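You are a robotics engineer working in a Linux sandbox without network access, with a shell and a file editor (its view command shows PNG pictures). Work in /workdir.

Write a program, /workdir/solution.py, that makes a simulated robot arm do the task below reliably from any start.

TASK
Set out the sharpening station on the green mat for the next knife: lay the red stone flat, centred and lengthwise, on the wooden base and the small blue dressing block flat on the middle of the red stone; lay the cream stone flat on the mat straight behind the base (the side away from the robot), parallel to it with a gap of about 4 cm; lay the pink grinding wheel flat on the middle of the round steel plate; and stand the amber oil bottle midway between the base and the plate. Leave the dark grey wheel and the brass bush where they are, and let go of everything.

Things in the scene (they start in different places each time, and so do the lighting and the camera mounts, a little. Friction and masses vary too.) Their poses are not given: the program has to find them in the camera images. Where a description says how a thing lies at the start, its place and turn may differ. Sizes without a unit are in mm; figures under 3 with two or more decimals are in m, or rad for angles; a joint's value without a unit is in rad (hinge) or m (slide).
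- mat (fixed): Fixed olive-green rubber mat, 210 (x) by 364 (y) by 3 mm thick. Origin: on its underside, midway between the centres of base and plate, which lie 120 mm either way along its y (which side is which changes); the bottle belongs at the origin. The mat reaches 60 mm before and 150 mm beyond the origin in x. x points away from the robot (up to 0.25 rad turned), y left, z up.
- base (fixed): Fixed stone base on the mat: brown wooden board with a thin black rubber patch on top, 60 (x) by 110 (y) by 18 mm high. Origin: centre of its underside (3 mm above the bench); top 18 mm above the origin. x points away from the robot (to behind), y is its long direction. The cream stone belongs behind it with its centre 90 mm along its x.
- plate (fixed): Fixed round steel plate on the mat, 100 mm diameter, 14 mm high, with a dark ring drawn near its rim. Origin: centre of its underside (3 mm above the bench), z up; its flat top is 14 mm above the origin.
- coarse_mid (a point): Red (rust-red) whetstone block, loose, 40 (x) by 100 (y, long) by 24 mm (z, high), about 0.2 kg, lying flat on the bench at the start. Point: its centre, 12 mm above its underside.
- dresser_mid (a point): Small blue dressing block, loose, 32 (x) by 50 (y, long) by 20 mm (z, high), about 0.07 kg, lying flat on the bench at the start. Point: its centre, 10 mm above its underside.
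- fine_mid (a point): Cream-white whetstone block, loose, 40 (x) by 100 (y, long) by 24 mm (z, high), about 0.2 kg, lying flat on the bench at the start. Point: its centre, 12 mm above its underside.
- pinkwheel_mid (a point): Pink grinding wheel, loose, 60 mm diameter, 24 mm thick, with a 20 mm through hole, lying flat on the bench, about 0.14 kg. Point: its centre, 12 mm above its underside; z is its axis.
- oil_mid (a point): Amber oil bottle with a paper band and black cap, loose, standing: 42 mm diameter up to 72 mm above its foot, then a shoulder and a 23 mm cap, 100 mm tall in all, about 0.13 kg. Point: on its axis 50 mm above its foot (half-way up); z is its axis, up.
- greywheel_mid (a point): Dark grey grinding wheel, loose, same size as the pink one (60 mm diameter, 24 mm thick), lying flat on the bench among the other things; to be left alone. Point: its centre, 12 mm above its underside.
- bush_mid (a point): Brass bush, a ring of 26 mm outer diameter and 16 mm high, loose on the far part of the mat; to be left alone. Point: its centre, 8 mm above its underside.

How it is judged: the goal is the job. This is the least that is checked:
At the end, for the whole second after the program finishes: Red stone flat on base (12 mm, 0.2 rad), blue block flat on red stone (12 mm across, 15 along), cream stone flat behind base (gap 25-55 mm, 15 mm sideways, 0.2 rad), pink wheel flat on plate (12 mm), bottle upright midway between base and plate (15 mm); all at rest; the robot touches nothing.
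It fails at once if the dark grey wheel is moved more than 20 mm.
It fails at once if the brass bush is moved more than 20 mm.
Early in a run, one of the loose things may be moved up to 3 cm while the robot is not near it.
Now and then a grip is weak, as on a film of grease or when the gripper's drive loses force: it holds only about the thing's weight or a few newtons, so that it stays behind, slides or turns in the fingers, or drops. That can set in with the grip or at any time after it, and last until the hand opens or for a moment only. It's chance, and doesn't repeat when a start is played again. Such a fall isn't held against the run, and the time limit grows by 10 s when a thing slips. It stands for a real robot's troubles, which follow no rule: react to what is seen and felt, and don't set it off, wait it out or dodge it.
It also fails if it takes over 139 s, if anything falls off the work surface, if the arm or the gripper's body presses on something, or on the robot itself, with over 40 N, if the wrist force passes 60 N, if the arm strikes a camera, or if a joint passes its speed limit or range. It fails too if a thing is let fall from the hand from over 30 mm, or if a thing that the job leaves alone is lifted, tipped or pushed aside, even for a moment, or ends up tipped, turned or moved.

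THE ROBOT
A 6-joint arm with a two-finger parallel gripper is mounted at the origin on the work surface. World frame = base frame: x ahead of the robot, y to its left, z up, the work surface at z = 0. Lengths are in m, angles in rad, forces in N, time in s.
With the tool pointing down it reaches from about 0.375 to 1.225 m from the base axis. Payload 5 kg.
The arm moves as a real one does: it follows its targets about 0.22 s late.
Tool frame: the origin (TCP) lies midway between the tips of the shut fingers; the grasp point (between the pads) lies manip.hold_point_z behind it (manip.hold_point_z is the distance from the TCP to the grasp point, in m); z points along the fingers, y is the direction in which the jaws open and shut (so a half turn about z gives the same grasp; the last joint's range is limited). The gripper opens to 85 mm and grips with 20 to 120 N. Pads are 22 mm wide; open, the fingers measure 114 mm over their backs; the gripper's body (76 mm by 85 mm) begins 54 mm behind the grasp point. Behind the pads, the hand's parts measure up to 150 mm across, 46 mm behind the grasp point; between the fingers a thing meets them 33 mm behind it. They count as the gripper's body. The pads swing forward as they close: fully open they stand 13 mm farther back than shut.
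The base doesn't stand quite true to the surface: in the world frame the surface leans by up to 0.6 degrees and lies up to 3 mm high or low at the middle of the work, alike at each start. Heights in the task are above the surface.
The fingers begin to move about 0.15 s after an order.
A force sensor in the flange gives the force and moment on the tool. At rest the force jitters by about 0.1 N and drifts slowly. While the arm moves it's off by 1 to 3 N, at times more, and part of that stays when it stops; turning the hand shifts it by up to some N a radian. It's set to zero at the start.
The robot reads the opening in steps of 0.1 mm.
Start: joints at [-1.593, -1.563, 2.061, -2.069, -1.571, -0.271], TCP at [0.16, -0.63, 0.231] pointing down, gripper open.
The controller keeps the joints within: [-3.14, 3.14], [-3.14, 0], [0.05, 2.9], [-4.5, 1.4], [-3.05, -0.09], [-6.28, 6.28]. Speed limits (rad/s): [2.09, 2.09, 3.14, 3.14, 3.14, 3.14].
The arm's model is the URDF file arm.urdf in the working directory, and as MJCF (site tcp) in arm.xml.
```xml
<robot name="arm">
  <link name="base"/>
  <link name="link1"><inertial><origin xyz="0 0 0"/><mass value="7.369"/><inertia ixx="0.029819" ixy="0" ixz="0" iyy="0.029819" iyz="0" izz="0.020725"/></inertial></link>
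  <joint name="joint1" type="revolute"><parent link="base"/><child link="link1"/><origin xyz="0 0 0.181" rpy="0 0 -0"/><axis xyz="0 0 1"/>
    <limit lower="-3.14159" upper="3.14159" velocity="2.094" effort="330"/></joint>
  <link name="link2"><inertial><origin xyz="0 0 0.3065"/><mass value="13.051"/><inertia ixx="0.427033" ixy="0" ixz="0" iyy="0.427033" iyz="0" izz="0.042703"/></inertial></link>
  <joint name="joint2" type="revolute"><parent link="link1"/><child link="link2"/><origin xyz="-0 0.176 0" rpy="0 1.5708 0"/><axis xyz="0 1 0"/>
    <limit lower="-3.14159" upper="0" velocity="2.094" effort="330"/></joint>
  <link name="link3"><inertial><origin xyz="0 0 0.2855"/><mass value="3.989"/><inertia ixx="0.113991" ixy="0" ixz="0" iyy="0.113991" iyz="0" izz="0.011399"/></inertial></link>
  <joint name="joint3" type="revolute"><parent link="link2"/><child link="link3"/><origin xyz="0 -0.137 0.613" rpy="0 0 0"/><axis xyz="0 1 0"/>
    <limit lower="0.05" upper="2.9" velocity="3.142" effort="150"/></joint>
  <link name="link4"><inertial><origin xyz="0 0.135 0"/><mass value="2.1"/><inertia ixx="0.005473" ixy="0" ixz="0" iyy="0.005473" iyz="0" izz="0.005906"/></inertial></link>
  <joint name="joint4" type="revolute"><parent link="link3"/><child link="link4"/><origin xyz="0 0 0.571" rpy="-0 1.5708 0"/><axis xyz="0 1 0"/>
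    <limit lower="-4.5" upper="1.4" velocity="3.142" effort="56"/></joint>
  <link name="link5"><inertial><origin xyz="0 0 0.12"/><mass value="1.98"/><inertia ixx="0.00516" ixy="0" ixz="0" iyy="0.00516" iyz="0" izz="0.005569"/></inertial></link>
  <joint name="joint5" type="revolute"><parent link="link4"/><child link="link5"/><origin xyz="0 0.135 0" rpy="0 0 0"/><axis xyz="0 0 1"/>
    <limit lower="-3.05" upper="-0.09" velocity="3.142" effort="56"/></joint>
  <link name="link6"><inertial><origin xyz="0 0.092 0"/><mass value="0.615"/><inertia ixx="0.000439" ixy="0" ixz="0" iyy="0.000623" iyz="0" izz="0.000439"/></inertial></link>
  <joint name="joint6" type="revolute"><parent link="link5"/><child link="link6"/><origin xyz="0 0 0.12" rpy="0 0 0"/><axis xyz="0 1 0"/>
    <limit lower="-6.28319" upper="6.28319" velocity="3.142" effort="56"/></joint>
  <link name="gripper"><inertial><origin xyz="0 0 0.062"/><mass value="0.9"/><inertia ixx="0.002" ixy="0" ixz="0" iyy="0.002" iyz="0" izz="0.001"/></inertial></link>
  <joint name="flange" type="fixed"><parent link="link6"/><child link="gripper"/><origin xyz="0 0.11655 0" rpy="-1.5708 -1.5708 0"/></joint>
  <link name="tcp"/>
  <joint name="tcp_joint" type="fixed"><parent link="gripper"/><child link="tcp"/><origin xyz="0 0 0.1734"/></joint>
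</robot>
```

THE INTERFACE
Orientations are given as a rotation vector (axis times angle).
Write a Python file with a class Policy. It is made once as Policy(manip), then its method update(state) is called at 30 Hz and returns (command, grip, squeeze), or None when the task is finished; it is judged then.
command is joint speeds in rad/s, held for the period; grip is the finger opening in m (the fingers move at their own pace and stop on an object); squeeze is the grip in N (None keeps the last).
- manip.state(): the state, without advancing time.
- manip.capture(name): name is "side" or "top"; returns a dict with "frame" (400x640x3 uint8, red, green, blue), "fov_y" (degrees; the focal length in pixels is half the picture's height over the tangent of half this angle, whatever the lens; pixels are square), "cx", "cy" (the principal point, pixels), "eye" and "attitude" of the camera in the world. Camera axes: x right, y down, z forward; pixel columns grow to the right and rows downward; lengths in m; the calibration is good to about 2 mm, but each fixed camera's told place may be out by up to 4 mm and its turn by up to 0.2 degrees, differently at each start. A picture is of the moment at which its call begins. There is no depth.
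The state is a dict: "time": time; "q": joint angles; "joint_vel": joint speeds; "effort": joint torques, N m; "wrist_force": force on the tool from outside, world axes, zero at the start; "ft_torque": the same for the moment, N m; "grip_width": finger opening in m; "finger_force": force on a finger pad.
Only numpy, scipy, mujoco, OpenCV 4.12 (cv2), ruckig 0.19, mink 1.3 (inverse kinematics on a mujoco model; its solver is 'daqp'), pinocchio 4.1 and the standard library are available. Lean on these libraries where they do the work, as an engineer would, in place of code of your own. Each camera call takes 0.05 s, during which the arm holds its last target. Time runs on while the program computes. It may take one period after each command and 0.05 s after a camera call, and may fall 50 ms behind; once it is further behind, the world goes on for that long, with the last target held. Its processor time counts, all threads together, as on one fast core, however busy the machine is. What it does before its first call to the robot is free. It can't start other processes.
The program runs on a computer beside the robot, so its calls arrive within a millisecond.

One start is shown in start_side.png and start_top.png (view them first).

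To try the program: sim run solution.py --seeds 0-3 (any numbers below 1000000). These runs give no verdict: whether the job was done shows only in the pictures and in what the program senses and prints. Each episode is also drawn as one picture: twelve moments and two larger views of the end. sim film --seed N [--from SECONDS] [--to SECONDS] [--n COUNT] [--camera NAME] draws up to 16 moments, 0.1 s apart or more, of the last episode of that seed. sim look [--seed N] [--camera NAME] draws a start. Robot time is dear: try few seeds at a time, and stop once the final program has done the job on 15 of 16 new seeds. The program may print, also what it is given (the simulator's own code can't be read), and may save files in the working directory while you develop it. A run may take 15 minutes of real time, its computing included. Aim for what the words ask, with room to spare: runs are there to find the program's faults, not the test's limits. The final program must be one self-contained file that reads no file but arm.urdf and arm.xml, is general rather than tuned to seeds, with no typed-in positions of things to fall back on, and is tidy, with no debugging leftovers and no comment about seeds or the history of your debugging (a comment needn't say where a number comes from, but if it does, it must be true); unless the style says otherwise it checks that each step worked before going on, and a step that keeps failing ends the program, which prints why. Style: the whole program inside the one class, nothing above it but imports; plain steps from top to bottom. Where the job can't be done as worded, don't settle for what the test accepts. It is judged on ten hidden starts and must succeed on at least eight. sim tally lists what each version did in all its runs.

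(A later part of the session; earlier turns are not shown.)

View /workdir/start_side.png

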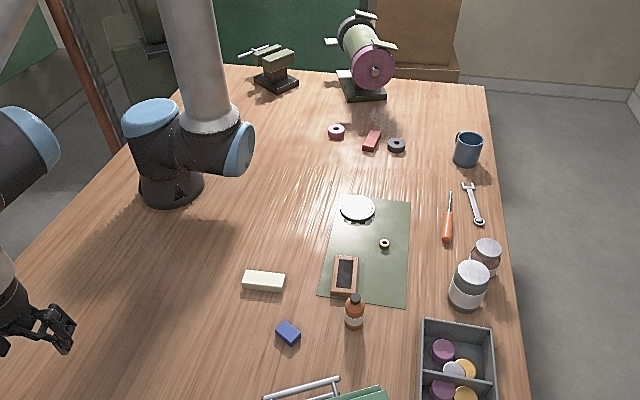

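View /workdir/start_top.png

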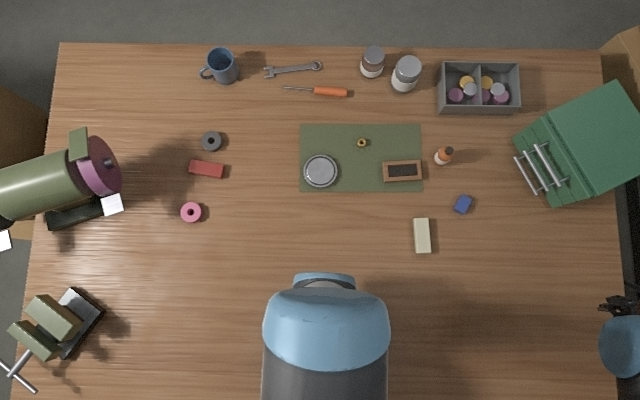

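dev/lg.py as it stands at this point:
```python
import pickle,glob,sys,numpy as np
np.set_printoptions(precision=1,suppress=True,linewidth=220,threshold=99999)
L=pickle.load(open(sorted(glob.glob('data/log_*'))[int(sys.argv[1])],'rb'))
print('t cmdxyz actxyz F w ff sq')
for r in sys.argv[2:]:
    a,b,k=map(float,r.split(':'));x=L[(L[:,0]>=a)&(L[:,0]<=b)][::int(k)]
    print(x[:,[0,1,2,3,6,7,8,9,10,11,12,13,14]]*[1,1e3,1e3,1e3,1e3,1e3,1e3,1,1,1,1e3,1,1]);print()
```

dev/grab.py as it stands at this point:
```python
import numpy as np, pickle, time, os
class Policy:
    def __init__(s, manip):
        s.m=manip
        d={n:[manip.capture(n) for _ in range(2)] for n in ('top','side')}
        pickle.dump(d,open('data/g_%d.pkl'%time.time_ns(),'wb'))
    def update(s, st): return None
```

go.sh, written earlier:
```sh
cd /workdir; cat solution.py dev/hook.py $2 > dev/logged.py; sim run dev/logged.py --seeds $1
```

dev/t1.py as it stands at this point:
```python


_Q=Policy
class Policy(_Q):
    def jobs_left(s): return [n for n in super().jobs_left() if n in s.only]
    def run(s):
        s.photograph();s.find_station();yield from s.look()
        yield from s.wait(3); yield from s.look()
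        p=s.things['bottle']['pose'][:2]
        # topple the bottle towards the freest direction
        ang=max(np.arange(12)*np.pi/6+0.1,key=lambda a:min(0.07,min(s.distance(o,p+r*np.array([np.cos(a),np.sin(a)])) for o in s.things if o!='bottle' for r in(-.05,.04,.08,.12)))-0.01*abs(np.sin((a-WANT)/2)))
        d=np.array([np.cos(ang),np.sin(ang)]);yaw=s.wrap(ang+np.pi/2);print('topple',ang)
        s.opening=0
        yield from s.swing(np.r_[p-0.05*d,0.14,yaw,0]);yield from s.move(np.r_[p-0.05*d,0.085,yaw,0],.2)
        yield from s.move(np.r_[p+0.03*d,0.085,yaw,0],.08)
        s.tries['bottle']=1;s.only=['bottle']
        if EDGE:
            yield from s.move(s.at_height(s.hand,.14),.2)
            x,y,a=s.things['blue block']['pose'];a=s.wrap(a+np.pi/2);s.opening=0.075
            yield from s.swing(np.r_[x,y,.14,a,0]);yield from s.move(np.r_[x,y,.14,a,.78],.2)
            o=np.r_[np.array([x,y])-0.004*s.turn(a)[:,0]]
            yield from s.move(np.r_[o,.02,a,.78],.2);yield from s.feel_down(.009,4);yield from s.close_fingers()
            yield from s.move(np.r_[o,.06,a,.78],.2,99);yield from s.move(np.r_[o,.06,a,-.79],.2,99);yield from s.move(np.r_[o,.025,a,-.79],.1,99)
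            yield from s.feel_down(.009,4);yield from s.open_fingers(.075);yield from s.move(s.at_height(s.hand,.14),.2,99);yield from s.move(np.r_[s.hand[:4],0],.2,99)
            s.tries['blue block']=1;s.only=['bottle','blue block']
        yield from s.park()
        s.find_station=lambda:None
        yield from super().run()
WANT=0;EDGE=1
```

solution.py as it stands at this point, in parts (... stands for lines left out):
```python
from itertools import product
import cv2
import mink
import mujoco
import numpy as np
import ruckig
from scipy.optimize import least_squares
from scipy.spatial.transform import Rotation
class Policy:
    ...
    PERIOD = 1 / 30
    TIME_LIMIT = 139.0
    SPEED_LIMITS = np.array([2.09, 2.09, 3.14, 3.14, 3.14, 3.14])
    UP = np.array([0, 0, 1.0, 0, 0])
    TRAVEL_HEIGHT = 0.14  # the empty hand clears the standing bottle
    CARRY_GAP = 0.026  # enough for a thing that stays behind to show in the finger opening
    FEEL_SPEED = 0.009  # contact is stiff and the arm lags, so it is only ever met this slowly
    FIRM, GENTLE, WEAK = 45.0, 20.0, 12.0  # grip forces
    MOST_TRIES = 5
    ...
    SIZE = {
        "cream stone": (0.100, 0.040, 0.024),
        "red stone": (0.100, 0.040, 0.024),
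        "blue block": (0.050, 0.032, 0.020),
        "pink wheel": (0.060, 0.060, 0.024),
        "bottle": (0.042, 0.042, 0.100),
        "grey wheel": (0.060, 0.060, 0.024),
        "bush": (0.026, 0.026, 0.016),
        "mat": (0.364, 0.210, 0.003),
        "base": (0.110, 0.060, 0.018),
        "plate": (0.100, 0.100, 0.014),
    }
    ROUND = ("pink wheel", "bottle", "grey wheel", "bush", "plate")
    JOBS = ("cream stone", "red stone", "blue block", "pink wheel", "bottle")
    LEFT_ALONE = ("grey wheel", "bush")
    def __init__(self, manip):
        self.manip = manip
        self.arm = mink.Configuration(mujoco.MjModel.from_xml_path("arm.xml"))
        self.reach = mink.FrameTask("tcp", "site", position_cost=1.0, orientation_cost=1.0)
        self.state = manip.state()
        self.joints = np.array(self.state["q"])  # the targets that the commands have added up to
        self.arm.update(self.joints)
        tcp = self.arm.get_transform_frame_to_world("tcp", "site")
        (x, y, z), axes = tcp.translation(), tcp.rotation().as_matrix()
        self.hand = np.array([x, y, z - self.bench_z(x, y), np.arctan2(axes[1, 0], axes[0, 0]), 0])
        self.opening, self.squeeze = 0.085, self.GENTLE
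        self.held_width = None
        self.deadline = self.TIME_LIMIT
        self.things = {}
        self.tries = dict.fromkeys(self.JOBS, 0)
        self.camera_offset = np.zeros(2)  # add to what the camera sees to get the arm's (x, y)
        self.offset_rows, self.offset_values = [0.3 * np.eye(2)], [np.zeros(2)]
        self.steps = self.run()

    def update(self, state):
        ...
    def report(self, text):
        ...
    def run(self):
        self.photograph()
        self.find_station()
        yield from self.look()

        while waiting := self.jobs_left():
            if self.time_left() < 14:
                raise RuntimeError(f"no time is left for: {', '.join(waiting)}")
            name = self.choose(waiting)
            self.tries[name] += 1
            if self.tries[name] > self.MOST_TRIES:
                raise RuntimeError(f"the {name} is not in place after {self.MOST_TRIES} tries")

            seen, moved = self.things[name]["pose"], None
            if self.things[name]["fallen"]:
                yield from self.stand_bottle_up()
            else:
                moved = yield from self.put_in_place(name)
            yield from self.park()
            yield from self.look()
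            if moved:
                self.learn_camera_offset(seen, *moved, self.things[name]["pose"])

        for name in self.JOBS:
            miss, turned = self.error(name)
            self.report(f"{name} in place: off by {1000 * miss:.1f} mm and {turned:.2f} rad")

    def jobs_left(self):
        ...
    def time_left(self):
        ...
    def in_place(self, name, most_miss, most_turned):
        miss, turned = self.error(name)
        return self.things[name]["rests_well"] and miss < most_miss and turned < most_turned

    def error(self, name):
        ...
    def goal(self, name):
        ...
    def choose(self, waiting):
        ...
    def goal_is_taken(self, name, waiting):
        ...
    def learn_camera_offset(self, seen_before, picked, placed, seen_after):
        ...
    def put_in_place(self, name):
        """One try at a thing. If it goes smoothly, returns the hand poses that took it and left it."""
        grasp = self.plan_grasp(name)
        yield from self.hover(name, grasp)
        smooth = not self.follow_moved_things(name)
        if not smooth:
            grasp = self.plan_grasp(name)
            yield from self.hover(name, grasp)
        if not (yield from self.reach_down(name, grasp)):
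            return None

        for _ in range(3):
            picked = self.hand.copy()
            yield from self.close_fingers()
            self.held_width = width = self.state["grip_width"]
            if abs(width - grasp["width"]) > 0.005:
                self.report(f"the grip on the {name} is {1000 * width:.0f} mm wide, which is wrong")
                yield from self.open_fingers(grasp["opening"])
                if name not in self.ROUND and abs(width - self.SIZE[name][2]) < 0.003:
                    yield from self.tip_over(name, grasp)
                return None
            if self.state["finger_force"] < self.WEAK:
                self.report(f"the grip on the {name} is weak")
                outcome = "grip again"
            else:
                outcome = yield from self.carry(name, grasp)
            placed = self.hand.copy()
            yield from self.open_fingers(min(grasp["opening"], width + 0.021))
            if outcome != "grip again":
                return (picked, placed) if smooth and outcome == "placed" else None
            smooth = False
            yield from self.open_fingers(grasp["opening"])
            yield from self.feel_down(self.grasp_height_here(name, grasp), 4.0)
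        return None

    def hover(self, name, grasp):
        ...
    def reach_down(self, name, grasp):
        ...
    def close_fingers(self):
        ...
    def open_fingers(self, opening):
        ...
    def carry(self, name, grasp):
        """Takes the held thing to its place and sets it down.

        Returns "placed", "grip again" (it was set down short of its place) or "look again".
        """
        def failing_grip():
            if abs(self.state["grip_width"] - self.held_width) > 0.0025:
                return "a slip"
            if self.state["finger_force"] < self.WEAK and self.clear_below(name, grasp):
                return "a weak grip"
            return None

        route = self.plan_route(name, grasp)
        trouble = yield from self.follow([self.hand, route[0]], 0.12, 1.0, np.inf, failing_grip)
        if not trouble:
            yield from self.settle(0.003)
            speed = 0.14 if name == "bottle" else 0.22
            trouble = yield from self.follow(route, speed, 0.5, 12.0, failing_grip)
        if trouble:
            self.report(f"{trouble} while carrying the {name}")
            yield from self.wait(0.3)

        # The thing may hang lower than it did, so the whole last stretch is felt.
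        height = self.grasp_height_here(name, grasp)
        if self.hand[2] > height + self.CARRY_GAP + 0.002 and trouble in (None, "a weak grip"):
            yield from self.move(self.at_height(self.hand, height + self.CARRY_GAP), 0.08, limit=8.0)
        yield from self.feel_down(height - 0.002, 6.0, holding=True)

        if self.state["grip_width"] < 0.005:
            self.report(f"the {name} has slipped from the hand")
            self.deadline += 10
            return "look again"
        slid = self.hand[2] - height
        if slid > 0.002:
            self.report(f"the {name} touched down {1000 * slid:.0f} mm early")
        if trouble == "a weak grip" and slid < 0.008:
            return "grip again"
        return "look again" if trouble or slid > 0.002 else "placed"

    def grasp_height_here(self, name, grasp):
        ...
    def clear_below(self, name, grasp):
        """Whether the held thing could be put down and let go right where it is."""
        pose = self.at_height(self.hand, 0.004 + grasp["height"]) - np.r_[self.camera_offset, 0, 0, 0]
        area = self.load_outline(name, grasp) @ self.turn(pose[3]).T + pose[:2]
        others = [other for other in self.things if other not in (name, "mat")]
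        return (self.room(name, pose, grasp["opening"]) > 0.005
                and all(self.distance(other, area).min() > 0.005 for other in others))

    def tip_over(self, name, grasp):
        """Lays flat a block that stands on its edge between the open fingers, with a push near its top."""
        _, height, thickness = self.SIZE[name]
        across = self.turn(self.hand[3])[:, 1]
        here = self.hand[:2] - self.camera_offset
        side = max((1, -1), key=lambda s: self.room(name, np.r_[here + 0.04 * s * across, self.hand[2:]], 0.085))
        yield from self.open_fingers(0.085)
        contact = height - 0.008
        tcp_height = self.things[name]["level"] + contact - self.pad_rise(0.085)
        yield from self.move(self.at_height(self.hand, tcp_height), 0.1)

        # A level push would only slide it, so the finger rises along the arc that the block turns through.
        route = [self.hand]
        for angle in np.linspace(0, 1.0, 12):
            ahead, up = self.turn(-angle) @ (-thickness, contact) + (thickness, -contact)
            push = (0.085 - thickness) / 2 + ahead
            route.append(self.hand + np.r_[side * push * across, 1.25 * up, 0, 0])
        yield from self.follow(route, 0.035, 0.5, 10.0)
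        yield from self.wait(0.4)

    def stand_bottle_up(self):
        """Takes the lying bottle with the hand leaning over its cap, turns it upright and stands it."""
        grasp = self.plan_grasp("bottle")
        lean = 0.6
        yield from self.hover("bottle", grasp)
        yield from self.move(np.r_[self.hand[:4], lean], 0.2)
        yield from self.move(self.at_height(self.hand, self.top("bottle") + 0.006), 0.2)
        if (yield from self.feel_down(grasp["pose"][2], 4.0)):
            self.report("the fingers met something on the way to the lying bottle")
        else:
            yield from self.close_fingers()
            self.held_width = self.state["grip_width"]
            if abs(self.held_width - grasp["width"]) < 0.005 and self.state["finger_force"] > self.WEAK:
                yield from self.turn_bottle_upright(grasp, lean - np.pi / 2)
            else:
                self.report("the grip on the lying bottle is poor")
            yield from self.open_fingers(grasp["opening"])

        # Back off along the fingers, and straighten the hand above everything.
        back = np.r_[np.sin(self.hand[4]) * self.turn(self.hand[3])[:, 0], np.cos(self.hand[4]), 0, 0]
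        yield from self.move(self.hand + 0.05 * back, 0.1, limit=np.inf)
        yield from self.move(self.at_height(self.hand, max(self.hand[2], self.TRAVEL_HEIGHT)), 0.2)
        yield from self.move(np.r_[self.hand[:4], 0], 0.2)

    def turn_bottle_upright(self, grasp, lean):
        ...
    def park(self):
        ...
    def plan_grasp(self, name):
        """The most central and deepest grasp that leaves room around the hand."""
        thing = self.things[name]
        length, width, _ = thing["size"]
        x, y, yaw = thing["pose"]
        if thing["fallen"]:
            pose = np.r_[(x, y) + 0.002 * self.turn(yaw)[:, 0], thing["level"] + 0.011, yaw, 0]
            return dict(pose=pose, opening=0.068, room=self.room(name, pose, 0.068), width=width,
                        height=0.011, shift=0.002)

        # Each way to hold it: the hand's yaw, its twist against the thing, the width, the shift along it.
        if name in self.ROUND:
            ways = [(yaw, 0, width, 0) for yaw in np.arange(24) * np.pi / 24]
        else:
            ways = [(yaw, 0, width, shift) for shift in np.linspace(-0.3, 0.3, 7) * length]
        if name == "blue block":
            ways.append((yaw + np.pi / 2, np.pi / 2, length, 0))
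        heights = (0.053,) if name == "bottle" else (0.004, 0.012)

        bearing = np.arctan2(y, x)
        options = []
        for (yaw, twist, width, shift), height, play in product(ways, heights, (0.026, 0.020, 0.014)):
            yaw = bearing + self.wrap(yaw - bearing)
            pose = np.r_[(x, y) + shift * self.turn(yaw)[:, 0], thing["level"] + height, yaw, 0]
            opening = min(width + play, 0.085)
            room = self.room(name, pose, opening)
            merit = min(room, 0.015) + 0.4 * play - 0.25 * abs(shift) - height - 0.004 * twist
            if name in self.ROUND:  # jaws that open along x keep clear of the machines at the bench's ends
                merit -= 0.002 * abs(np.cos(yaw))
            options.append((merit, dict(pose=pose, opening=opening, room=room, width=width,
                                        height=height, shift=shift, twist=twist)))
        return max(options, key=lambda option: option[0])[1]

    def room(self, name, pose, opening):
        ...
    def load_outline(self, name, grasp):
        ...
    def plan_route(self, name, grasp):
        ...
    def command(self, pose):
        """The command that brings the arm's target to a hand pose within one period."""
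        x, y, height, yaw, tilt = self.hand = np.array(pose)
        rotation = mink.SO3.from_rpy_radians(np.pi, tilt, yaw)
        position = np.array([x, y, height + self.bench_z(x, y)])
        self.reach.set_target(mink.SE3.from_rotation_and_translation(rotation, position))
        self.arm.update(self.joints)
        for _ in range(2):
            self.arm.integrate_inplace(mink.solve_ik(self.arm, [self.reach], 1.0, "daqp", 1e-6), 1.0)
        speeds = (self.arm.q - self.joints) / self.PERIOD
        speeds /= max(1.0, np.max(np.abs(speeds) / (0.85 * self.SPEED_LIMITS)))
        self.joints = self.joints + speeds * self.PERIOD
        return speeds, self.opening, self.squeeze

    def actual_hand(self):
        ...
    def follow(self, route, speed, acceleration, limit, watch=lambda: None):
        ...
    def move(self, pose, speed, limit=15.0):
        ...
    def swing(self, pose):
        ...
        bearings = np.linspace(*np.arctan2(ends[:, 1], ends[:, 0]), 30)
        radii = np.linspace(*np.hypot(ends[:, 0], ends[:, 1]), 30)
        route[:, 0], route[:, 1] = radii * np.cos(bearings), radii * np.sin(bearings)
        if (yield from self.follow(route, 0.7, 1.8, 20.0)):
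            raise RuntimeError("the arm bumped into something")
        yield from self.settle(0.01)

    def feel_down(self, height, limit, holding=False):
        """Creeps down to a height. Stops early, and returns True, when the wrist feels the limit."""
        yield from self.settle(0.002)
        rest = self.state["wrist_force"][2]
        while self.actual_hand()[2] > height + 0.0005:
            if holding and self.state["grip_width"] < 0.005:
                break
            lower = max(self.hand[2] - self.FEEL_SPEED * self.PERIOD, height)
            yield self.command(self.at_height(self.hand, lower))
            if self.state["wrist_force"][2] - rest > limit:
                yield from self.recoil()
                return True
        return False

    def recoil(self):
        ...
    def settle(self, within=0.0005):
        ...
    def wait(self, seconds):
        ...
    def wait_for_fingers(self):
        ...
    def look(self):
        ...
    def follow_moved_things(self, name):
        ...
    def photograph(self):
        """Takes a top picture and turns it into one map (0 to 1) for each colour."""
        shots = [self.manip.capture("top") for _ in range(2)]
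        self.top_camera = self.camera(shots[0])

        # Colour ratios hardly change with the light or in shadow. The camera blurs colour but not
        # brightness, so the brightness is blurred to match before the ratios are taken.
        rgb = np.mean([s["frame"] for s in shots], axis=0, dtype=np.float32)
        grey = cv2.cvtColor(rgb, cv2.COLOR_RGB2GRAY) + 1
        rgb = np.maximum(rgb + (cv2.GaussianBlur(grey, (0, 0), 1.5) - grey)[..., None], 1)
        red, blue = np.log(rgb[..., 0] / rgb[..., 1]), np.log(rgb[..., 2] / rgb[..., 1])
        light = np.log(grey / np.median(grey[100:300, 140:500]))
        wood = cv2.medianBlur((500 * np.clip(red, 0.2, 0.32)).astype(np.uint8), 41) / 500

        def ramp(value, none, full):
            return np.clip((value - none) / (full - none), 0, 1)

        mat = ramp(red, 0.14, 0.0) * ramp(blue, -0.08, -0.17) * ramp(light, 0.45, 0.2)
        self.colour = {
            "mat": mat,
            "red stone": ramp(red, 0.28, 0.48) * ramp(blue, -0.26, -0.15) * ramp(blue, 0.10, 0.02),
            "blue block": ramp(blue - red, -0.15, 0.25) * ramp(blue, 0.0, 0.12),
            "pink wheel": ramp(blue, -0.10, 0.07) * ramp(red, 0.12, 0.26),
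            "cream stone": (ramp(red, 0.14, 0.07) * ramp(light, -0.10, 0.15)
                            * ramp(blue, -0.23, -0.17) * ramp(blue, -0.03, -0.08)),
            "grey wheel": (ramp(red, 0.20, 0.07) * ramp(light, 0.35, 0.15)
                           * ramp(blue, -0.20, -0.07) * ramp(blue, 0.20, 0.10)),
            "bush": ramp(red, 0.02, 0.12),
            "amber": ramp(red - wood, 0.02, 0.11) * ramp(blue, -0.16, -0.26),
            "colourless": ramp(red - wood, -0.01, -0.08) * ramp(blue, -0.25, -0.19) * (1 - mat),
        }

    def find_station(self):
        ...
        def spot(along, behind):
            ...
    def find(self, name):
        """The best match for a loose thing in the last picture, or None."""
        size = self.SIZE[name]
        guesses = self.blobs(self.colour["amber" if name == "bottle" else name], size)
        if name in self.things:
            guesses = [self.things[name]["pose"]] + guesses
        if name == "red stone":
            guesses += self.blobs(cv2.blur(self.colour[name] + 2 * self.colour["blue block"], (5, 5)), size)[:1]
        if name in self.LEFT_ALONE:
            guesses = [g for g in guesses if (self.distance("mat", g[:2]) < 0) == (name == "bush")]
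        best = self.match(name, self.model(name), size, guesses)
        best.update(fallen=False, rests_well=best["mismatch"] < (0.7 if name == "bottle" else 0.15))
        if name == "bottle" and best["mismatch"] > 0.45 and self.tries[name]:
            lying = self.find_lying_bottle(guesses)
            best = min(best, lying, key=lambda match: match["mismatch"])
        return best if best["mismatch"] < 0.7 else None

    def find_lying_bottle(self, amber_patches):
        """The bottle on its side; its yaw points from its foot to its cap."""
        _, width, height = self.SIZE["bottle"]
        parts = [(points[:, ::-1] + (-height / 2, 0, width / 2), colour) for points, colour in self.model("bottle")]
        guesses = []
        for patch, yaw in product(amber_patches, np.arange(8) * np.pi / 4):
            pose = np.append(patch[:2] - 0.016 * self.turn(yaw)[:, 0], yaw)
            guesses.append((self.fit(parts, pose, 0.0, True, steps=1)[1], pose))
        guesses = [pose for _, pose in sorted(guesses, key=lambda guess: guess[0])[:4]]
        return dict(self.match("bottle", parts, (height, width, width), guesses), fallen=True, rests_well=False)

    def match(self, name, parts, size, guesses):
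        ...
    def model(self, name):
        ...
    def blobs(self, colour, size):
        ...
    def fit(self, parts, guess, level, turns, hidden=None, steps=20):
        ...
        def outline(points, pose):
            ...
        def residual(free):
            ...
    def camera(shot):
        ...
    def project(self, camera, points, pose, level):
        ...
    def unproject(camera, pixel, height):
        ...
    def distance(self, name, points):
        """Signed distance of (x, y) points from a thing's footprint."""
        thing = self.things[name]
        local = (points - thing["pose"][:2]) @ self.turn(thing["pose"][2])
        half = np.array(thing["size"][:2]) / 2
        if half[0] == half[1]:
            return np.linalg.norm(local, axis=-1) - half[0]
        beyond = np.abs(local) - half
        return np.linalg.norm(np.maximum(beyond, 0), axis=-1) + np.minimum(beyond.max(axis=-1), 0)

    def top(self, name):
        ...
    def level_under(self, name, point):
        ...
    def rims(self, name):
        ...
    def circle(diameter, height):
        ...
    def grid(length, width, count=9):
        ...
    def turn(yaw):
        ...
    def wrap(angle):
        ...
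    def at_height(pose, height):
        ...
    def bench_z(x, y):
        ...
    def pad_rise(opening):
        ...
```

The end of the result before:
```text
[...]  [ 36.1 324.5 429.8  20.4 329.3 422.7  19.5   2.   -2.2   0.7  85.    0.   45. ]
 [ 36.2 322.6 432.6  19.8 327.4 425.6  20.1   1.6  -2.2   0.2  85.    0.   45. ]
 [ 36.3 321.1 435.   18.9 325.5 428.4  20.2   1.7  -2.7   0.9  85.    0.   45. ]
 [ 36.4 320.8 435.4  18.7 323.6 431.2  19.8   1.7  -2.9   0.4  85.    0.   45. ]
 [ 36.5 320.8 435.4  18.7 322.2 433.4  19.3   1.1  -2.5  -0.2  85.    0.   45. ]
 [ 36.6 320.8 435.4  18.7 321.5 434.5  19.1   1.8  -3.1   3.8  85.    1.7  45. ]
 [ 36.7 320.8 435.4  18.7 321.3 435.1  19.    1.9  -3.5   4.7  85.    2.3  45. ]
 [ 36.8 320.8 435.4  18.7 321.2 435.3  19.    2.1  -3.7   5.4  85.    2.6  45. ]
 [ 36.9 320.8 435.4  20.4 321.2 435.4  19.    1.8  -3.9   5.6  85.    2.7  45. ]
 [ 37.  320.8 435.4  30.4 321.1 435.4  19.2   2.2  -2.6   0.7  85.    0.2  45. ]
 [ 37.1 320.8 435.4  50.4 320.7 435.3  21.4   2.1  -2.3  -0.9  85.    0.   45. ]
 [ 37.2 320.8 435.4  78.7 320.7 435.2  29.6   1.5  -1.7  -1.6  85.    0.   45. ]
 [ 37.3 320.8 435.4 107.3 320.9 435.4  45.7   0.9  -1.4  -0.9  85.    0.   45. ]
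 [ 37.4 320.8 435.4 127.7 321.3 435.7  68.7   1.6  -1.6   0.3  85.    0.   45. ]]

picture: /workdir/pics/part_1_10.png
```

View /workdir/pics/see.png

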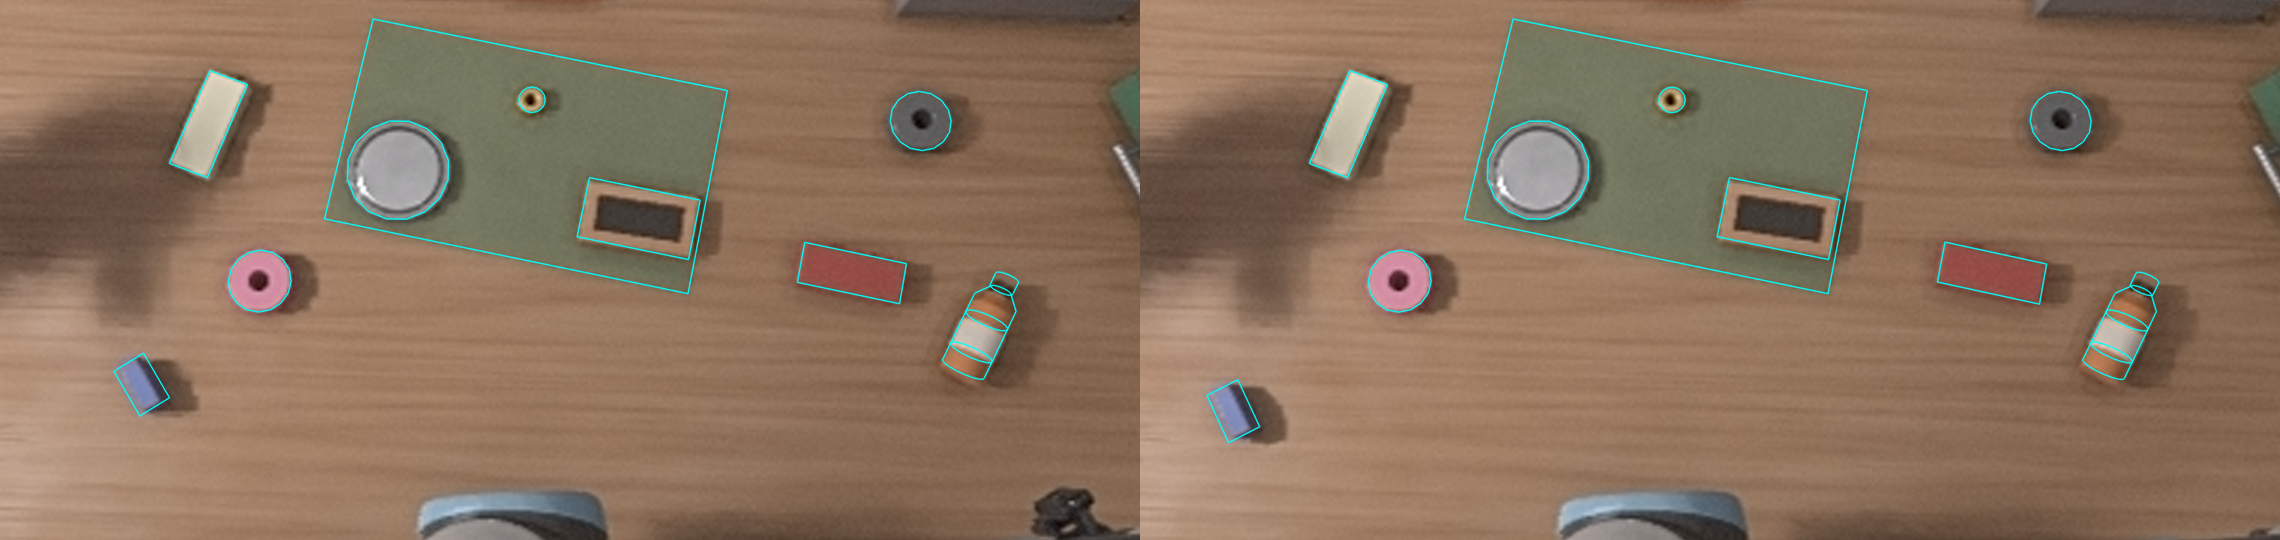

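```bash
cd /workdir; python - <<'E'
s=open('solution.py').read()
def rep(a,b):
    global s
    assert s.count(a)==1,a
    s=s.replace(a,b)
def between(a,b,new):
    global s
    i=s.index(a);j=s.index(b,i);s=s[:i]+new+s[j:]
between("    def tip_over(","    def stand_bottle_up",'''    def lay_block_flat(self, name):
        """For a block on its edge between the open fingers: takes it by its top to a free spot, and
        there lets it go just above the bench, rolled well past its tipping point."""
        _, height, thickness = self.SIZE[name]
        yield from self.move(self.at_height(self.hand, self.things[name]["level"] + height - 0.012), 0.1)
        yield from self.close_fingers()

        spots = []
        for radius, bearing, side in product((0.39, 0.45), np.linspace(-0.6, 0.6, 13), (1, -1)):
            spot = radius * self.turn(bearing)[:, 0]
            area = (self.grid(0.11, 0.20) - (0, 0.05 * side)) @ self.turn(bearing).T + spot
            room = min(self.distance(other, area).min() for other in self.things.keys() - {name, "mat"})
            spots.append((min(room, 0.03) - 0.01 * abs(bearing), side, bearing, spot))
        room, side, bearing, spot = max(spots, key=lambda option: option[0])
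        if room < 0:
            raise RuntimeError(f"there is no free spot to lay the {name} flat on")
        yaw = self.hand[3] + self.wrap(bearing - self.hand[3])
        roll = 0.87 * side * np.sign(np.cos(yaw - bearing))

        yield from self.move(self.at_height(self.hand, self.TRAVEL_HEIGHT), 0.2, limit=np.inf)
        yield from self.move(np.r_[spot, self.TRAVEL_HEIGHT, yaw, 0], 0.25)
        yield from self.move(self.at_height(self.hand, 0.045), 0.2)
        yield from self.roll_hand(roll)
        yield from self.feel_down(0.033, 4.0)
        yield from self.open_fingers(thickness + 0.014)
        back = np.r_[-np.sin(roll) * self.turn(yaw)[:, 1], np.cos(roll), 0, 0]
        yield from self.move(self.hand + 0.05 * back, 0.06)
        yield from self.roll_hand(0.0)

''')
rep("self.tip_over(name, grasp)","self.lay_block_flat(name)")
rep("from_rpy_radians(np.pi, tilt, yaw)","from_rpy_radians(np.pi + self.roll, tilt, yaw)")
rep("        self.opening, self.squeeze = 0.085, self.GENTLE\n","        self.roll = 0.0\n        self.opening, self.squeeze = 0.085, self.GENTLE\n")
rep("    def feel_down(",'''    def roll_hand(self, angle):
        """Leans the hand sideways, towards one finger, about the TCP."""
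        start = self.roll
        for phase in np.linspace(0, np.pi, 36):
            self.roll = start + (angle - start) * (1 - np.cos(phase)) / 2
            yield self.command(self.hand)
        yield from self.wait(0.3)

    def feel_down(''')
open('solution.py','w').write(s)
import mink,numpy as np
print(mink.SO3.from_rpy_radians(np.pi+0.87,0,0).as_matrix()[:,2])
E
bash dev/go.sh 10 dev/t1.py
```

```text
[ 0.          0.76432894 -0.64482655]
seed 10: ran (108.45 s, 3.82 s of it while the program computed)
  peaks (forces smoothed over 0.04 s; joint_speed as a share of its limit): {'wrist_N': 13.75, 'joint_speed': 0.72}
  printed:
      1.2 s    look off=[0. 0.] 
      4.6 s    look off=[0. 0.] 
    topple 5.859586531581287
     25.6 s    look off=[0. 0.] blue:mv4,e[-124.2  675.5],m0.13 bott:mv84,e[-115.  -453.5],m0.23
     33.2 s  the grip on the blue block is 19 mm wide, which is wrong
     47.7 s    look off=[0. 0.] blue:mv381,e[-91.  295.3],m0.20
     54.6 s  the grip on the blue block is 19 mm wide, which is wrong
     67.5 s    look off=[0. 0.] blue:mv3,e[-88.6 297. ],m0.19
     74.4 s  the grip on the blue block is 19 mm wide, which is wrong
     87.3 s    look off=[0. 0.] 
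     94.2 s  the grip on the blue block is 19 mm wide, which is wrong
    107.1 s    look off=[0. 0.] 
    Stopped at 107.1 s: the blue block is not in place after 5 tries
seed 10 drawn, picture: /workdir/pics/film_32_10.png
1 run
```

```bash
cd /workdir; python dev/lg.py -1 60:64.5:3; sim film --seed 10 --from 60.5 --to 64.5 --n 6 --camera side; ls -t pics | head -1; python -c "
import cv2,glob,os
f=max(glob.glob('pics/part*'),key=os.path.getmtime);im=cv2.imread(f);print(im.shape);cv2.imwrite('pics/z.png',cv2.resize(im,None,fx=1.7,fy=1.7,interpolation=2))"
```

View /workdir/pics/z.png

```text
t cmdxyz actxyz F w ff sq
[[ 60.  390.    0.   45.  389.7   0.1  44.4   0.6  -0.6  -1.5  18.6  45.1  45. ]
 [ 60.1 390.    0.   45.  389.8   0.   44.7   0.1  -1.   -1.2  18.6  45.1  45. ]
 [ 60.2 390.    0.   44.7 389.9  -0.   44.8   0.7  -0.3  -1.6  18.6  45.1  45. ]
 [ 60.3 390.    0.   43.8 390.   -0.   44.9   0.8  -0.3  -1.3  18.6  45.1  45. ]
 [ 60.4 390.    0.   42.9 390.   -0.   44.6   0.9  -0.2  -1.6  18.6  45.1  45. ]
 [ 60.5 390.    0.   42.  390.   -0.   44.    0.6   0.3  -1.4  18.6  45.1  45. ]
 [ 60.6 390.    0.   41.1 390.   -0.   43.2   0.7  -0.4  -1.4  18.6  45.1  45. ]
 [ 60.7 390.    0.   40.2 390.   -0.   42.4   1.   -0.1  -1.3  18.6  45.1  45. ]
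 [ 60.8 390.    0.   39.3 390.    0.   41.5   1.   -0.2  -1.2  18.6  45.1  45. ]
 [ 60.9 390.    0.   38.4 390.    0.   40.6   0.4   0.1  -1.3  18.6  45.1  45. ]
 [ 61.  390.    0.   37.5 390.    0.   39.7   0.2  -0.6  -1.2  18.6  45.1  45. ]
 [ 61.1 390.    0.   36.6 390.    0.   38.8   1.1  -0.5  -0.9  18.6  45.1  45. ]
 [ 61.2 390.    0.   35.7 390.    0.   37.9   1.   -0.6  -1.4  18.6  45.1  45. ]
 [ 61.3 390.    0.   34.8 390.    0.   37.    1.1  -0.4  -0.7  18.6  45.1  45. ]
 [ 61.4 390.    0.   33.9 390.    0.   36.1   1.   -0.6  -0.8  18.6  45.1  45. ]
 [ 61.5 390.    0.   33.  390.    0.   35.2   1.   -1.   -1.1  18.6  45.1  45. ]
 [ 61.6 390.    0.   33.  390.    0.   34.3   0.1  -0.9  -1.4  18.6  45.1  45. ]
 [ 61.7 390.    0.   33.  390.    0.   33.6   0.2  -1.   -1.5  18.6  45.1  45. ]
 [ 61.8 390.    0.   33.  390.    0.   33.3   0.8  -1.1  -1.5  18.6  45.1  45. ]
 [ 61.9 390.    0.   33.  390.    0.   33.1   0.7  -1.   -1.2  20.1   3.5  45. ]
 [ 62.  390.    0.   33.  390.    0.   33.    0.8  -1.1  -0.7  33.4   0.   45. ]
 [ 62.1 390.    0.   33.  390.   -0.   33.    0.5  -1.   -0.6  34.    0.   45. ]
 [ 62.2 390.   -0.   33.  390.   -0.   33.    0.5  -0.8  -0.6  34.    0.   45. ]
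 [ 62.3 390.   -2.6  35.2 390.   -0.   33.    0.6  -1.1  -0.6  34.    0.   45. ]
 [ 62.4 390.   -7.1  39.  389.9  -0.4  33.4   0.3  -0.4  -0.8  34.    0.   45. ]
 [ 62.5 390.  -11.7  42.9 389.9  -2.4  35.    0.4   0.2  -0.8  34.    0.   45. ]
 [ 62.6 390.  -16.3  46.8 390.   -5.8  37.9   0.7  -0.4  -1.3  34.    0.   45. ]
 [ 62.7 390.  -20.9  50.6 390.   -9.9  41.3   0.7   0.4  -1.5  34.    0.   45. ]
 [ 62.8 390.  -25.5  54.5 390.  -14.3  45.    1.2  -0.5  -1.4  34.    0.   45. ]
 [ 62.9 390.  -30.1  58.4 390.  -18.8  48.8   1.1   0.2  -1.7  34.    0.   45. ]
 [ 63.  390.  -34.7  62.2 390.1 -23.3  52.6   0.8   0.   -0.9  34.    0.   45. ]
 [ 63.1 390.  -38.   65.1 390.1 -27.9  56.5   0.4  -0.2  -1.   34.    0.   45. ]
 [ 63.2 390.  -38.2  65.2 390.1 -32.4  60.2   0.4  -0.4  -1.3  34.    0.   45. ]
 [ 63.3 390.  -38.2  65.2 390.1 -35.6  62.9   1.2  -0.8  -0.8  34.    0.   45. ]
 [ 63.4 390.  -38.2  65.2 390.1 -37.2  64.2   0.7  -0.5  -1.1  34.    0.   45. ]
 [ 63.5 390.  -38.2  65.2 390.  -37.8  64.8   1.4  -0.7  -1.5  34.    0.   45. ]
 [ 63.6 390.  -38.2  65.2 389.9 -38.   64.8   0.9  -1.2  -1.1  34.    0.   45. ]
 [ 63.7 390.  -38.2  65.2 389.8 -38.1  64.7   0.6  -0.9  -1.2  34.    0.   45. ]
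 [ 63.8 390.  -38.2  65.2 389.6 -38.   64.4   0.2  -1.4  -0.6  34.    0.   45. ]
 [ 63.9 390.  -38.2  65.2 389.4 -37.8  64.    0.9  -1.3  -0.6  34.    0.   45. ]
 [ 64.  390.  -38.2  65.2 389.1 -37.7  63.5   0.8  -3.2  -0.3  34.    0.   45. ]
 [ 64.1 390.  -38.2  65.2 388.9 -37.7  63.2   0.7  -1.5  -0.1  34.    0.   45. ]
 [ 64.2 390.  -38.2  65.2 388.9 -37.8  63.1   1.2  -1.3  -0.7  34.    0.   45. ]
 [ 64.3 390.  -38.2  65.2 389.  -37.9  63.4   0.7  -1.3  -0.9  34.    0.   45. ]
 [ 64.4 390.  -38.2  65.2 389.3 -38.   63.9   0.7  -2.    0.3  34.    0.   45. ]]

picture: /workdir/pics/part_2_10.png
part_2_10.png
(600, 1200, 3)
```

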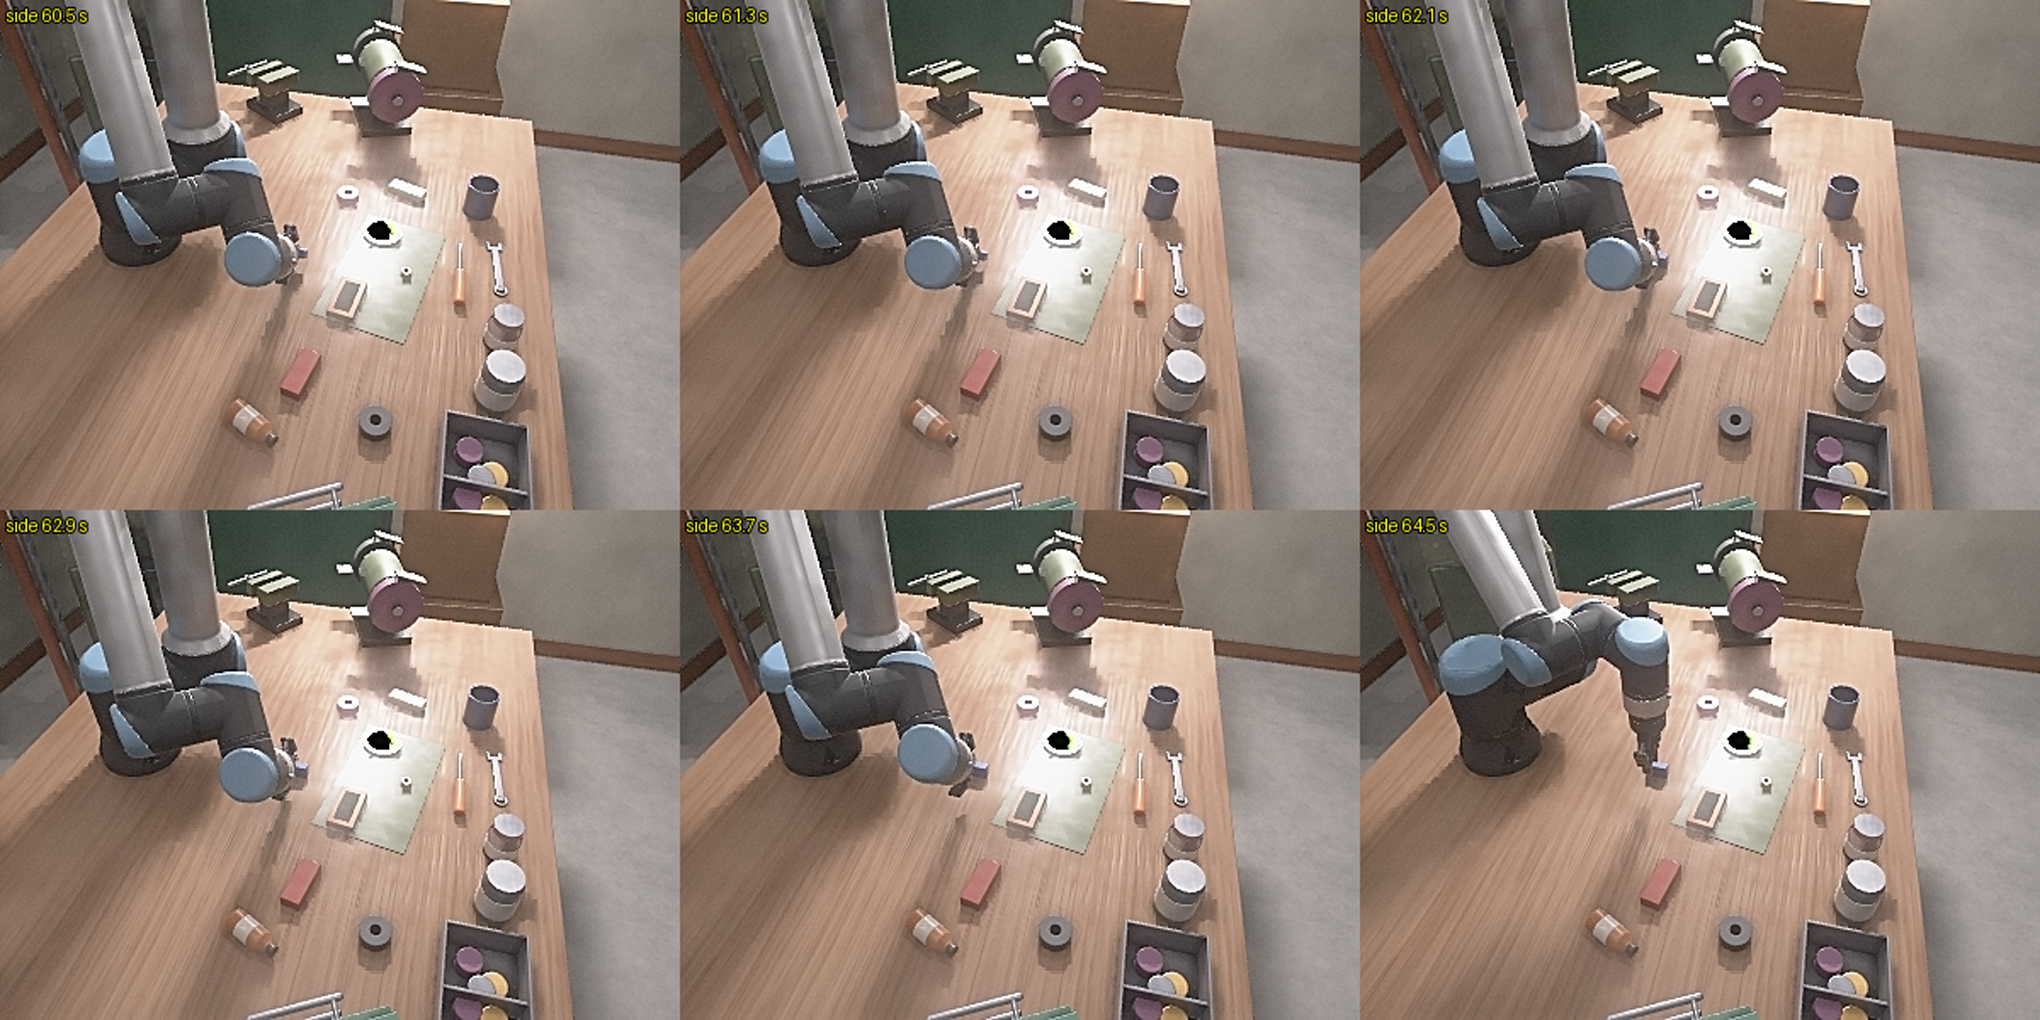

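```bash
cd /workdir; python - <<'E'
s=open('solution.py').read()
def rep(a,b):
    global s
    assert s.count(a)==1,a
    s=s.replace(a,b)
rep('''takes it by its top to a free spot, and
        there lets it go just above the bench, rolled well past its tipping point."""''','''takes it by its top to a free spot,
        leans it on the bench well past its tipping point, and draws the fingers out."""''')
rep('height - 0.012), 0.1)','height - 0.010), 0.1)')
rep("roll = 0.87 * side","roll = 0.8 * side")
rep('''        yield from self.feel_down(0.033, 4.0)
        yield from self.open_fingers(thickness + 0.014)
''','''        yield from self.feel_down(0.019, 3.0, holding=True)
        self.opening = thickness + 0.005
        yield from self.wait_for_fingers()
''')
rep("self.hand + 0.05 * back, 0.06)","self.hand + 0.05 * back, 0.04)")
open('solution.py','w').write(s)
E
sed -i "s/def jobs_left(s): .*/MOST_TRIES=3\n    def jobs_left(s): return [n for n in super().jobs_left() if n in s.only][-1:]/" dev/topple.py
(cat dev/topple.py; echo "WANT=0;EDGE=1") > dev/t1.py; bash dev/go.sh 10 dev/t1.py
```

```text
seed 10: ran (89.78 s, 2.32 s of it while the program computed)
  peaks (forces smoothed over 0.04 s; joint_speed as a share of its limit): {'wrist_N': 15.76, 'joint_speed': 0.72}
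  printed:
      1.3 s    look off=[0. 0.] 
      4.7 s    look off=[0. 0.] 
    topple 5.859586531581287
     25.6 s    look off=[0. 0.] blue:mv4,e[-124.1  675.1],m0.13 bott:mv84,e[-115.  -453.5],m0.23
     47.4 s    look off=[0. 0.] bott:mv462,e[-0.5 -5.9],m0.35
     55.0 s  the grip on the blue block is 19 mm wide, which is wrong
     70.8 s    look off=[0. 0.] blue:mv392,e[-91.3 284.7],m0.02
     88.4 s    look off=[0. 0.] blue:mv299,e[-2.4 -2.2],m0.01
     88.4 s  cream stone in place: off by 437.9 mm and 1.42 rad
     88.4 s  red stone in place: off by 211.0 mm and 0.02 rad
     88.4 s  blue block in place: off by 3.3 mm and 0.02 rad
     88.4 s  pink wheel in place: off by 170.3 mm and 0.00 rad
     88.4 s  bottle in place: off by 5.9 mm and 0.00 rad
seed 10 drawn, picture: /workdir/pics/film_33_10.png
1 run
```

```bash
cd /workdir; python - <<'E'
s=open('solution.py').read()
def rep(a,b):
    global s
    assert s.count(a)==1,a
    s=s.replace(a,b)
rep('''        wood = cv2''','''        nearby = np.log(grey / (cv2.medianBlur(np.minimum(grey, 255).astype(np.uint8), 41) + 1.0))
        wood = cv2''')
rep('''"cream stone": (ramp(red, 0.14, 0.07) * ramp(light, -0.10, 0.15)''','''"cream stone": (ramp(red, 0.14, 0.07) * ramp(np.maximum(light, nearby), -0.10, 0.15)''')
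rep('''ramp(red, 0.20, 0.07) * ramp(light, 0.35, 0.15)''','''ramp(red, 0.20, 0.07) * ramp(np.minimum(light, nearby), 0.35, 0.15)''')
rep('''        best.update(fallen=False, rests_well=best["mismatch"] < (0.7 if name == "bottle" else 0.15))
''','''        best["fallen"] = False
''')
rep(", fallen=True, rests_well=False)",", fallen=True)")
rep('''        miss, turned = self.error(name)
        return self.things[name]["rests_well"] and miss < most_miss and turned < most_turned
''','''        thing = self.things[name]
        miss, turned = self.error(name)
        looks_flat = name == "bottle" or thing["mismatch"] < 0.08
        rests_well = not thing["fallen"] and (name in self.felt_flat or looks_flat)
        return rests_well and miss < most_miss and turned < most_turned
''')
rep('''        self.camera_offset = np.zeros(2)''','''        self.felt_flat = set()  # things that last touched down at the height they should
        self.camera_offset = np.zeros(2)''')
rep('''            seen, moved = self''','''            self.felt_flat.discard(name)
            seen, moved = self''')
rep('''        return "look again" if trouble or slid > 0.002 else "placed"
''','''        if trouble or slid > 0.002 or not touched:
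            return "look again"
        self.felt_flat.add(name)
        return "placed"
''')
rep("        yield from self.feel_down(height - 0.002, 6.0, holding=True)","        touched = yield from self.feel_down(height - 0.002, 6.0, holding=True)")
open('solution.py','w').write(s)
E
sim run dev/grab.py --seeds 100-139 >/dev/null; i=100; for f in $(ls data/g_*); do mv $f data/s$i.pkl; i=$((i+1)); done
export OMP_NUM_THREADS=1 OPENBLAS_NUM_THREADS=1; python dev/see.py data/s1{0..3}{0..9}.pkl | sed 's/ t[0-9.]*//g'
```

```text
data/s100.pkl=0.74 | crea 0.014 | red  0.005 | blue 0.010 | pink 0.000 | bott 0.199 | grey 0.026 | bush 0.018 room [0.082 0.124 0.076 0.017 1.   ] 0.08
data/s101.pkl=0.81 | crea 0.006 | red  0.003 | blue 0.011 | pink 0.000 | bott 0.218 | grey 0.008 | bush 0.009 room [0.076 0.05  0.023 0.036 1.   ] 0.07
data/s102.pkl=0.76 | crea 0.015 | red  0.003 | blue 0.008 | pink 0.000 | bott 0.255 | grey 0.007 | bush 0.005 room [0.062 0.029 0.042 0.165 1.   ] 0.07
data/s103.pkl=0.77 | crea 0.012 | red  0.003 | blue 0.020 | pink 0.000 | bott 0.222 | grey 0.012 | bush 0.009 room [0.054 0.037 0.129 0.037 1.   ] 0.08
data/s104.pkl=0.93 | crea 0.015 | red  0.003 | blue 0.009 | pink 0.001 | bott 0.267 | grey 0.007 | bush 0.008 room [0.077 0.067 0.101 0.061 1.   ] 0.07
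data/s105.pkl=0.47 | crea 0.009 | red  0.003 | blue 0.021 | pink 0.000 | bott 0.208 | grey 0.010 | bush 0.001 room [0.049 0.107 0.094 0.087 1.   ] 0.07
data/s106.pkl=0.30 | crea 0.014 | red  0.004 | blue 0.011 | pink 0.001 | bott 0.234 | grey 0.005 | bush 0.001 room [0.02  0.021 0.086 0.046 1.   ] 0.07
data/s107.pkl=0.81 | crea 0.017 | red  0.065 | blue 0.007 | pink 0.000 | bott 0.348 | grey 0.008 | bush 0.006 room [0.105 0.04  0.032 0.086 1.   ] 0.07
data/s108.pkl=0.76 | crea 0.012 | red  0.002 | blue 0.007 | pink 0.000 | bott 0.302 | grey 0.003 | bush 0.003 room [0.059 0.122 0.032 0.015 1.   ] 0.07
data/s109.pkl=0.80 | crea 0.017 | red  0.049 | blue 0.015 | pink 0.001 | bott 0.210 | grey 0.008 | bush 0.014 room [0.132 0.083 0.056 0.103 1.   ] 0.07
data/s110.pkl=0.82 | crea 0.022 | red  0.002 | blue 0.012 | pink 0.000 | bott 0.219 | grey 0.016 | bush 0.000 room [0.016 0.042 0.165 0.062 1.   ] 0.07
data/s111.pkl=0.80 | crea 0.008 | red  0.023 | blue 0.009 | pink 0.001 | bott 0.216 | grey 0.002 | bush 0.001 room [0.083 0.062 0.029 0.047 1.   ] 0.07
data/s112.pkl=0.78 | crea 0.030 | red  0.003 | blue 0.010 | pink 0.001 | bott 0.264 | grey 0.027 | bush 0.006 room [0.208 0.002 0.077 0.093 1.   ] 0.07
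data/s113.pkl=0.40 | crea 0.013 | red  0.004 | blue 0.010 | pink 0.001 | bott 0.204 | grey 0.004 | bush 0.001 room [0.075 0.037 0.083 0.027 1.   ] 0.07
data/s114.pkl=0.77 | crea 0.014 | red  0.008 | blue 0.010 | pink 0.001 | bott 0.389 | grey 0.004 | bush 0.001 room [0.087 0.027 0.122 0.019 1.   ] 0.07
data/s115.pkl=0.78 | crea 0.020 | red  0.002 | blue 0.038 | pink 0.001 | bott 0.221 | grey 0.019 | bush 0.005 room [0.079 0.084 0.049 0.02  1.   ] 0.07
data/s116.pkl=0.79 | crea 0.010 | red  0.003 | blue 0.023 | pink 0.000 | bott 0.249 | grey 0.004 | bush 0.027 room [0.044 0.123 0.07  0.019 1.   ] 0.07
data/s117.pkl=0.75 | crea 0.010 | red  0.003 | blue 0.010 | pink 0.001 | bott 0.388 | grey 0.015 | bush 0.001 room [0.046 0.015 0.028 0.08  1.   ] 0.07
data/s118.pkl=0.77 | crea 0.017 | red  0.020 | blue 0.012 | pink 0.004 | bott 0.201 | grey 0.019 | bush 0.013 room [0.061 0.016 0.058 0.099 1.   ] 0.08
data/s119.pkl=0.85 | crea 0.006 | red  0.002 | blue 0.010 | pink 0.001 | bott 0.228 | grey 0.002 | bush 0.006 room [0.132 0.054 0.08  0.104 1.   ] 0.07
data/s120.pkl=0.71 | crea 0.016 | red  0.002 | blue 0.008 | pink 0.001 | bott 0.331 | grey 0.006 | bush 0.014 room [0.074 0.07  0.045 0.097 1.   ] 0.08
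data/s121.pkl=0.94 | crea 0.027 | red  0.005 | blue 0.020 | pink 0.002 | bott 0.243 | grey 0.041 | bush 0.006 room [0.074 0.006 0.063 0.035 1.   ] 0.08
data/s122.pkl=1.13 | crea 0.019 | red  0.006 | blue 0.022 | pink 0.001 | bott 0.253 | grey 0.010 | bush 0.009 room [0.017 0.069 0.044 0.016 1.   ] 0.08
data/s123.pkl=0.97 | crea 0.013 | red  0.016 | blue 0.007 | pink 0.001 | bott 0.291 | grey 0.003 | bush 0.013 room [0.062 0.083 0.046 0.037 1.   ] 0.08
data/s124.pkl=1.01 | crea 0.014 | red  0.239 | blue 0.013 | pink 0.001 | bott 0.302 | grey 0.013 | bush 0.001 room [0.032 0.031 0.057 0.07  1.   ] 0.08
data/s125.pkl=1.03 | crea 0.015 | red  0.215 | blue 0.010 | pink 0.001 | bott 0.273 | grey 0.002 | bush 0.001 room [0.049 0.078 0.062 0.135 1.   ] 0.08
data/s126.pkl=0.91 | crea 0.012 | red  0.005 | blue 0.009 | pink 0.002 | bott 0.236 | grey 0.010 | bush 0.000 room [0.122 0.11  0.02  0.122 1.   ] 0.08
data/s127.pkl=0.96 | crea 0.017 | red  0.002 | blue 0.012 | pink 0.001 | bott 0.249 | grey 0.002 | bush 0.014 room [0.064 0.052 0.092 0.028 1.   ] 0.08
data/s128.pkl=0.49 | crea 0.018 | red  0.004 | blue 0.009 | pink 0.001 | bott 0.220 | grey 0.003 | bush 0.025 room [0.086 0.015 0.055 0.077 1.   ] 0.07
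data/s129.pkl=0.48 | crea 0.009 | red  0.006 | blue 0.009 | pink 0.000 | bott 0.239 | grey 0.003 | bush 0.000 room [0.135 0.063 0.149 0.053 1.   ] 0.08
data/s130.pkl=0.87 | crea 0.008 | red  0.002 | blue 0.009 | pink 0.001 | bott 0.224 | grey 0.019 | bush 0.001 room [0.014 0.076 0.03  0.092 1.   ] 0.08
data/s131.pkl=0.93 | crea 0.008 | red  0.004 | blue 0.011 | pink 0.001 | bott 0.267 | grey 0.006 | bush 0.004 room [-0.014  0.028  0.103  0.02   1.   ] 0.08
data/s132.pkl=0.87 | crea 0.019 | red  0.117 | blue 0.010 | pink 0.001 | bott 0.272 | grey 0.015 | bush 0.006 room [0.13  0.107 0.064 0.11  1.   ] 0.07
data/s133.pkl=0.37 | crea 0.016 | red  0.010 | blue 0.012 | pink 0.001 | bott 0.217 | grey 0.016 | bush 0.005 room [0.115 0.063 0.035 0.017 1.   ] 0.08
data/s134.pkl=0.86 | crea 0.012 | red  0.002 | blue 0.009 | pink 0.001 | bott 0.345 | grey 0.004 | bush 0.009 room [0.023 0.059 0.043 0.017 1.   ] 0.08
data/s135.pkl=0.82 | crea 0.012 | red  0.003 | blue 0.007 | pink 0.003 | bott 0.229 | grey 0.014 | bush 0.018 room [0.109 0.046 0.092 0.153 1.   ] 0.08
data/s136.pkl=0.49 | crea 0.013 | red  0.012 | blue 0.013 | pink 0.002 | bott 0.221 | grey 0.010 | bush 0.011 room [0.104 0.107 0.045 0.035 1.   ] 0.08
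data/s137.pkl=0.92 | crea 0.027 | red  0.005 | blue 0.010 | pink 0.001 | bott 0.204 | grey 0.049 | bush 0.057 room [0.02  0.137 0.069 0.039 1.   ] 0.08
data/s138.pkl=0.90 | crea 0.011 | red  0.002 | blue 0.009 | pink 0.000 | bott 0.349 | grey 0.007 | bush 0.000 room [0.069 0.082 0.084 0.131 1.   ] 0.08
data/s139.pkl=0.73 | crea 0.010 | red  0.002 | blue 0.007 | pink 0.001 | bott 0.296 | grey 0.005 | bush 0.031 room [0.013 0.036 0.092 0.019 1.   ] 0.08
```

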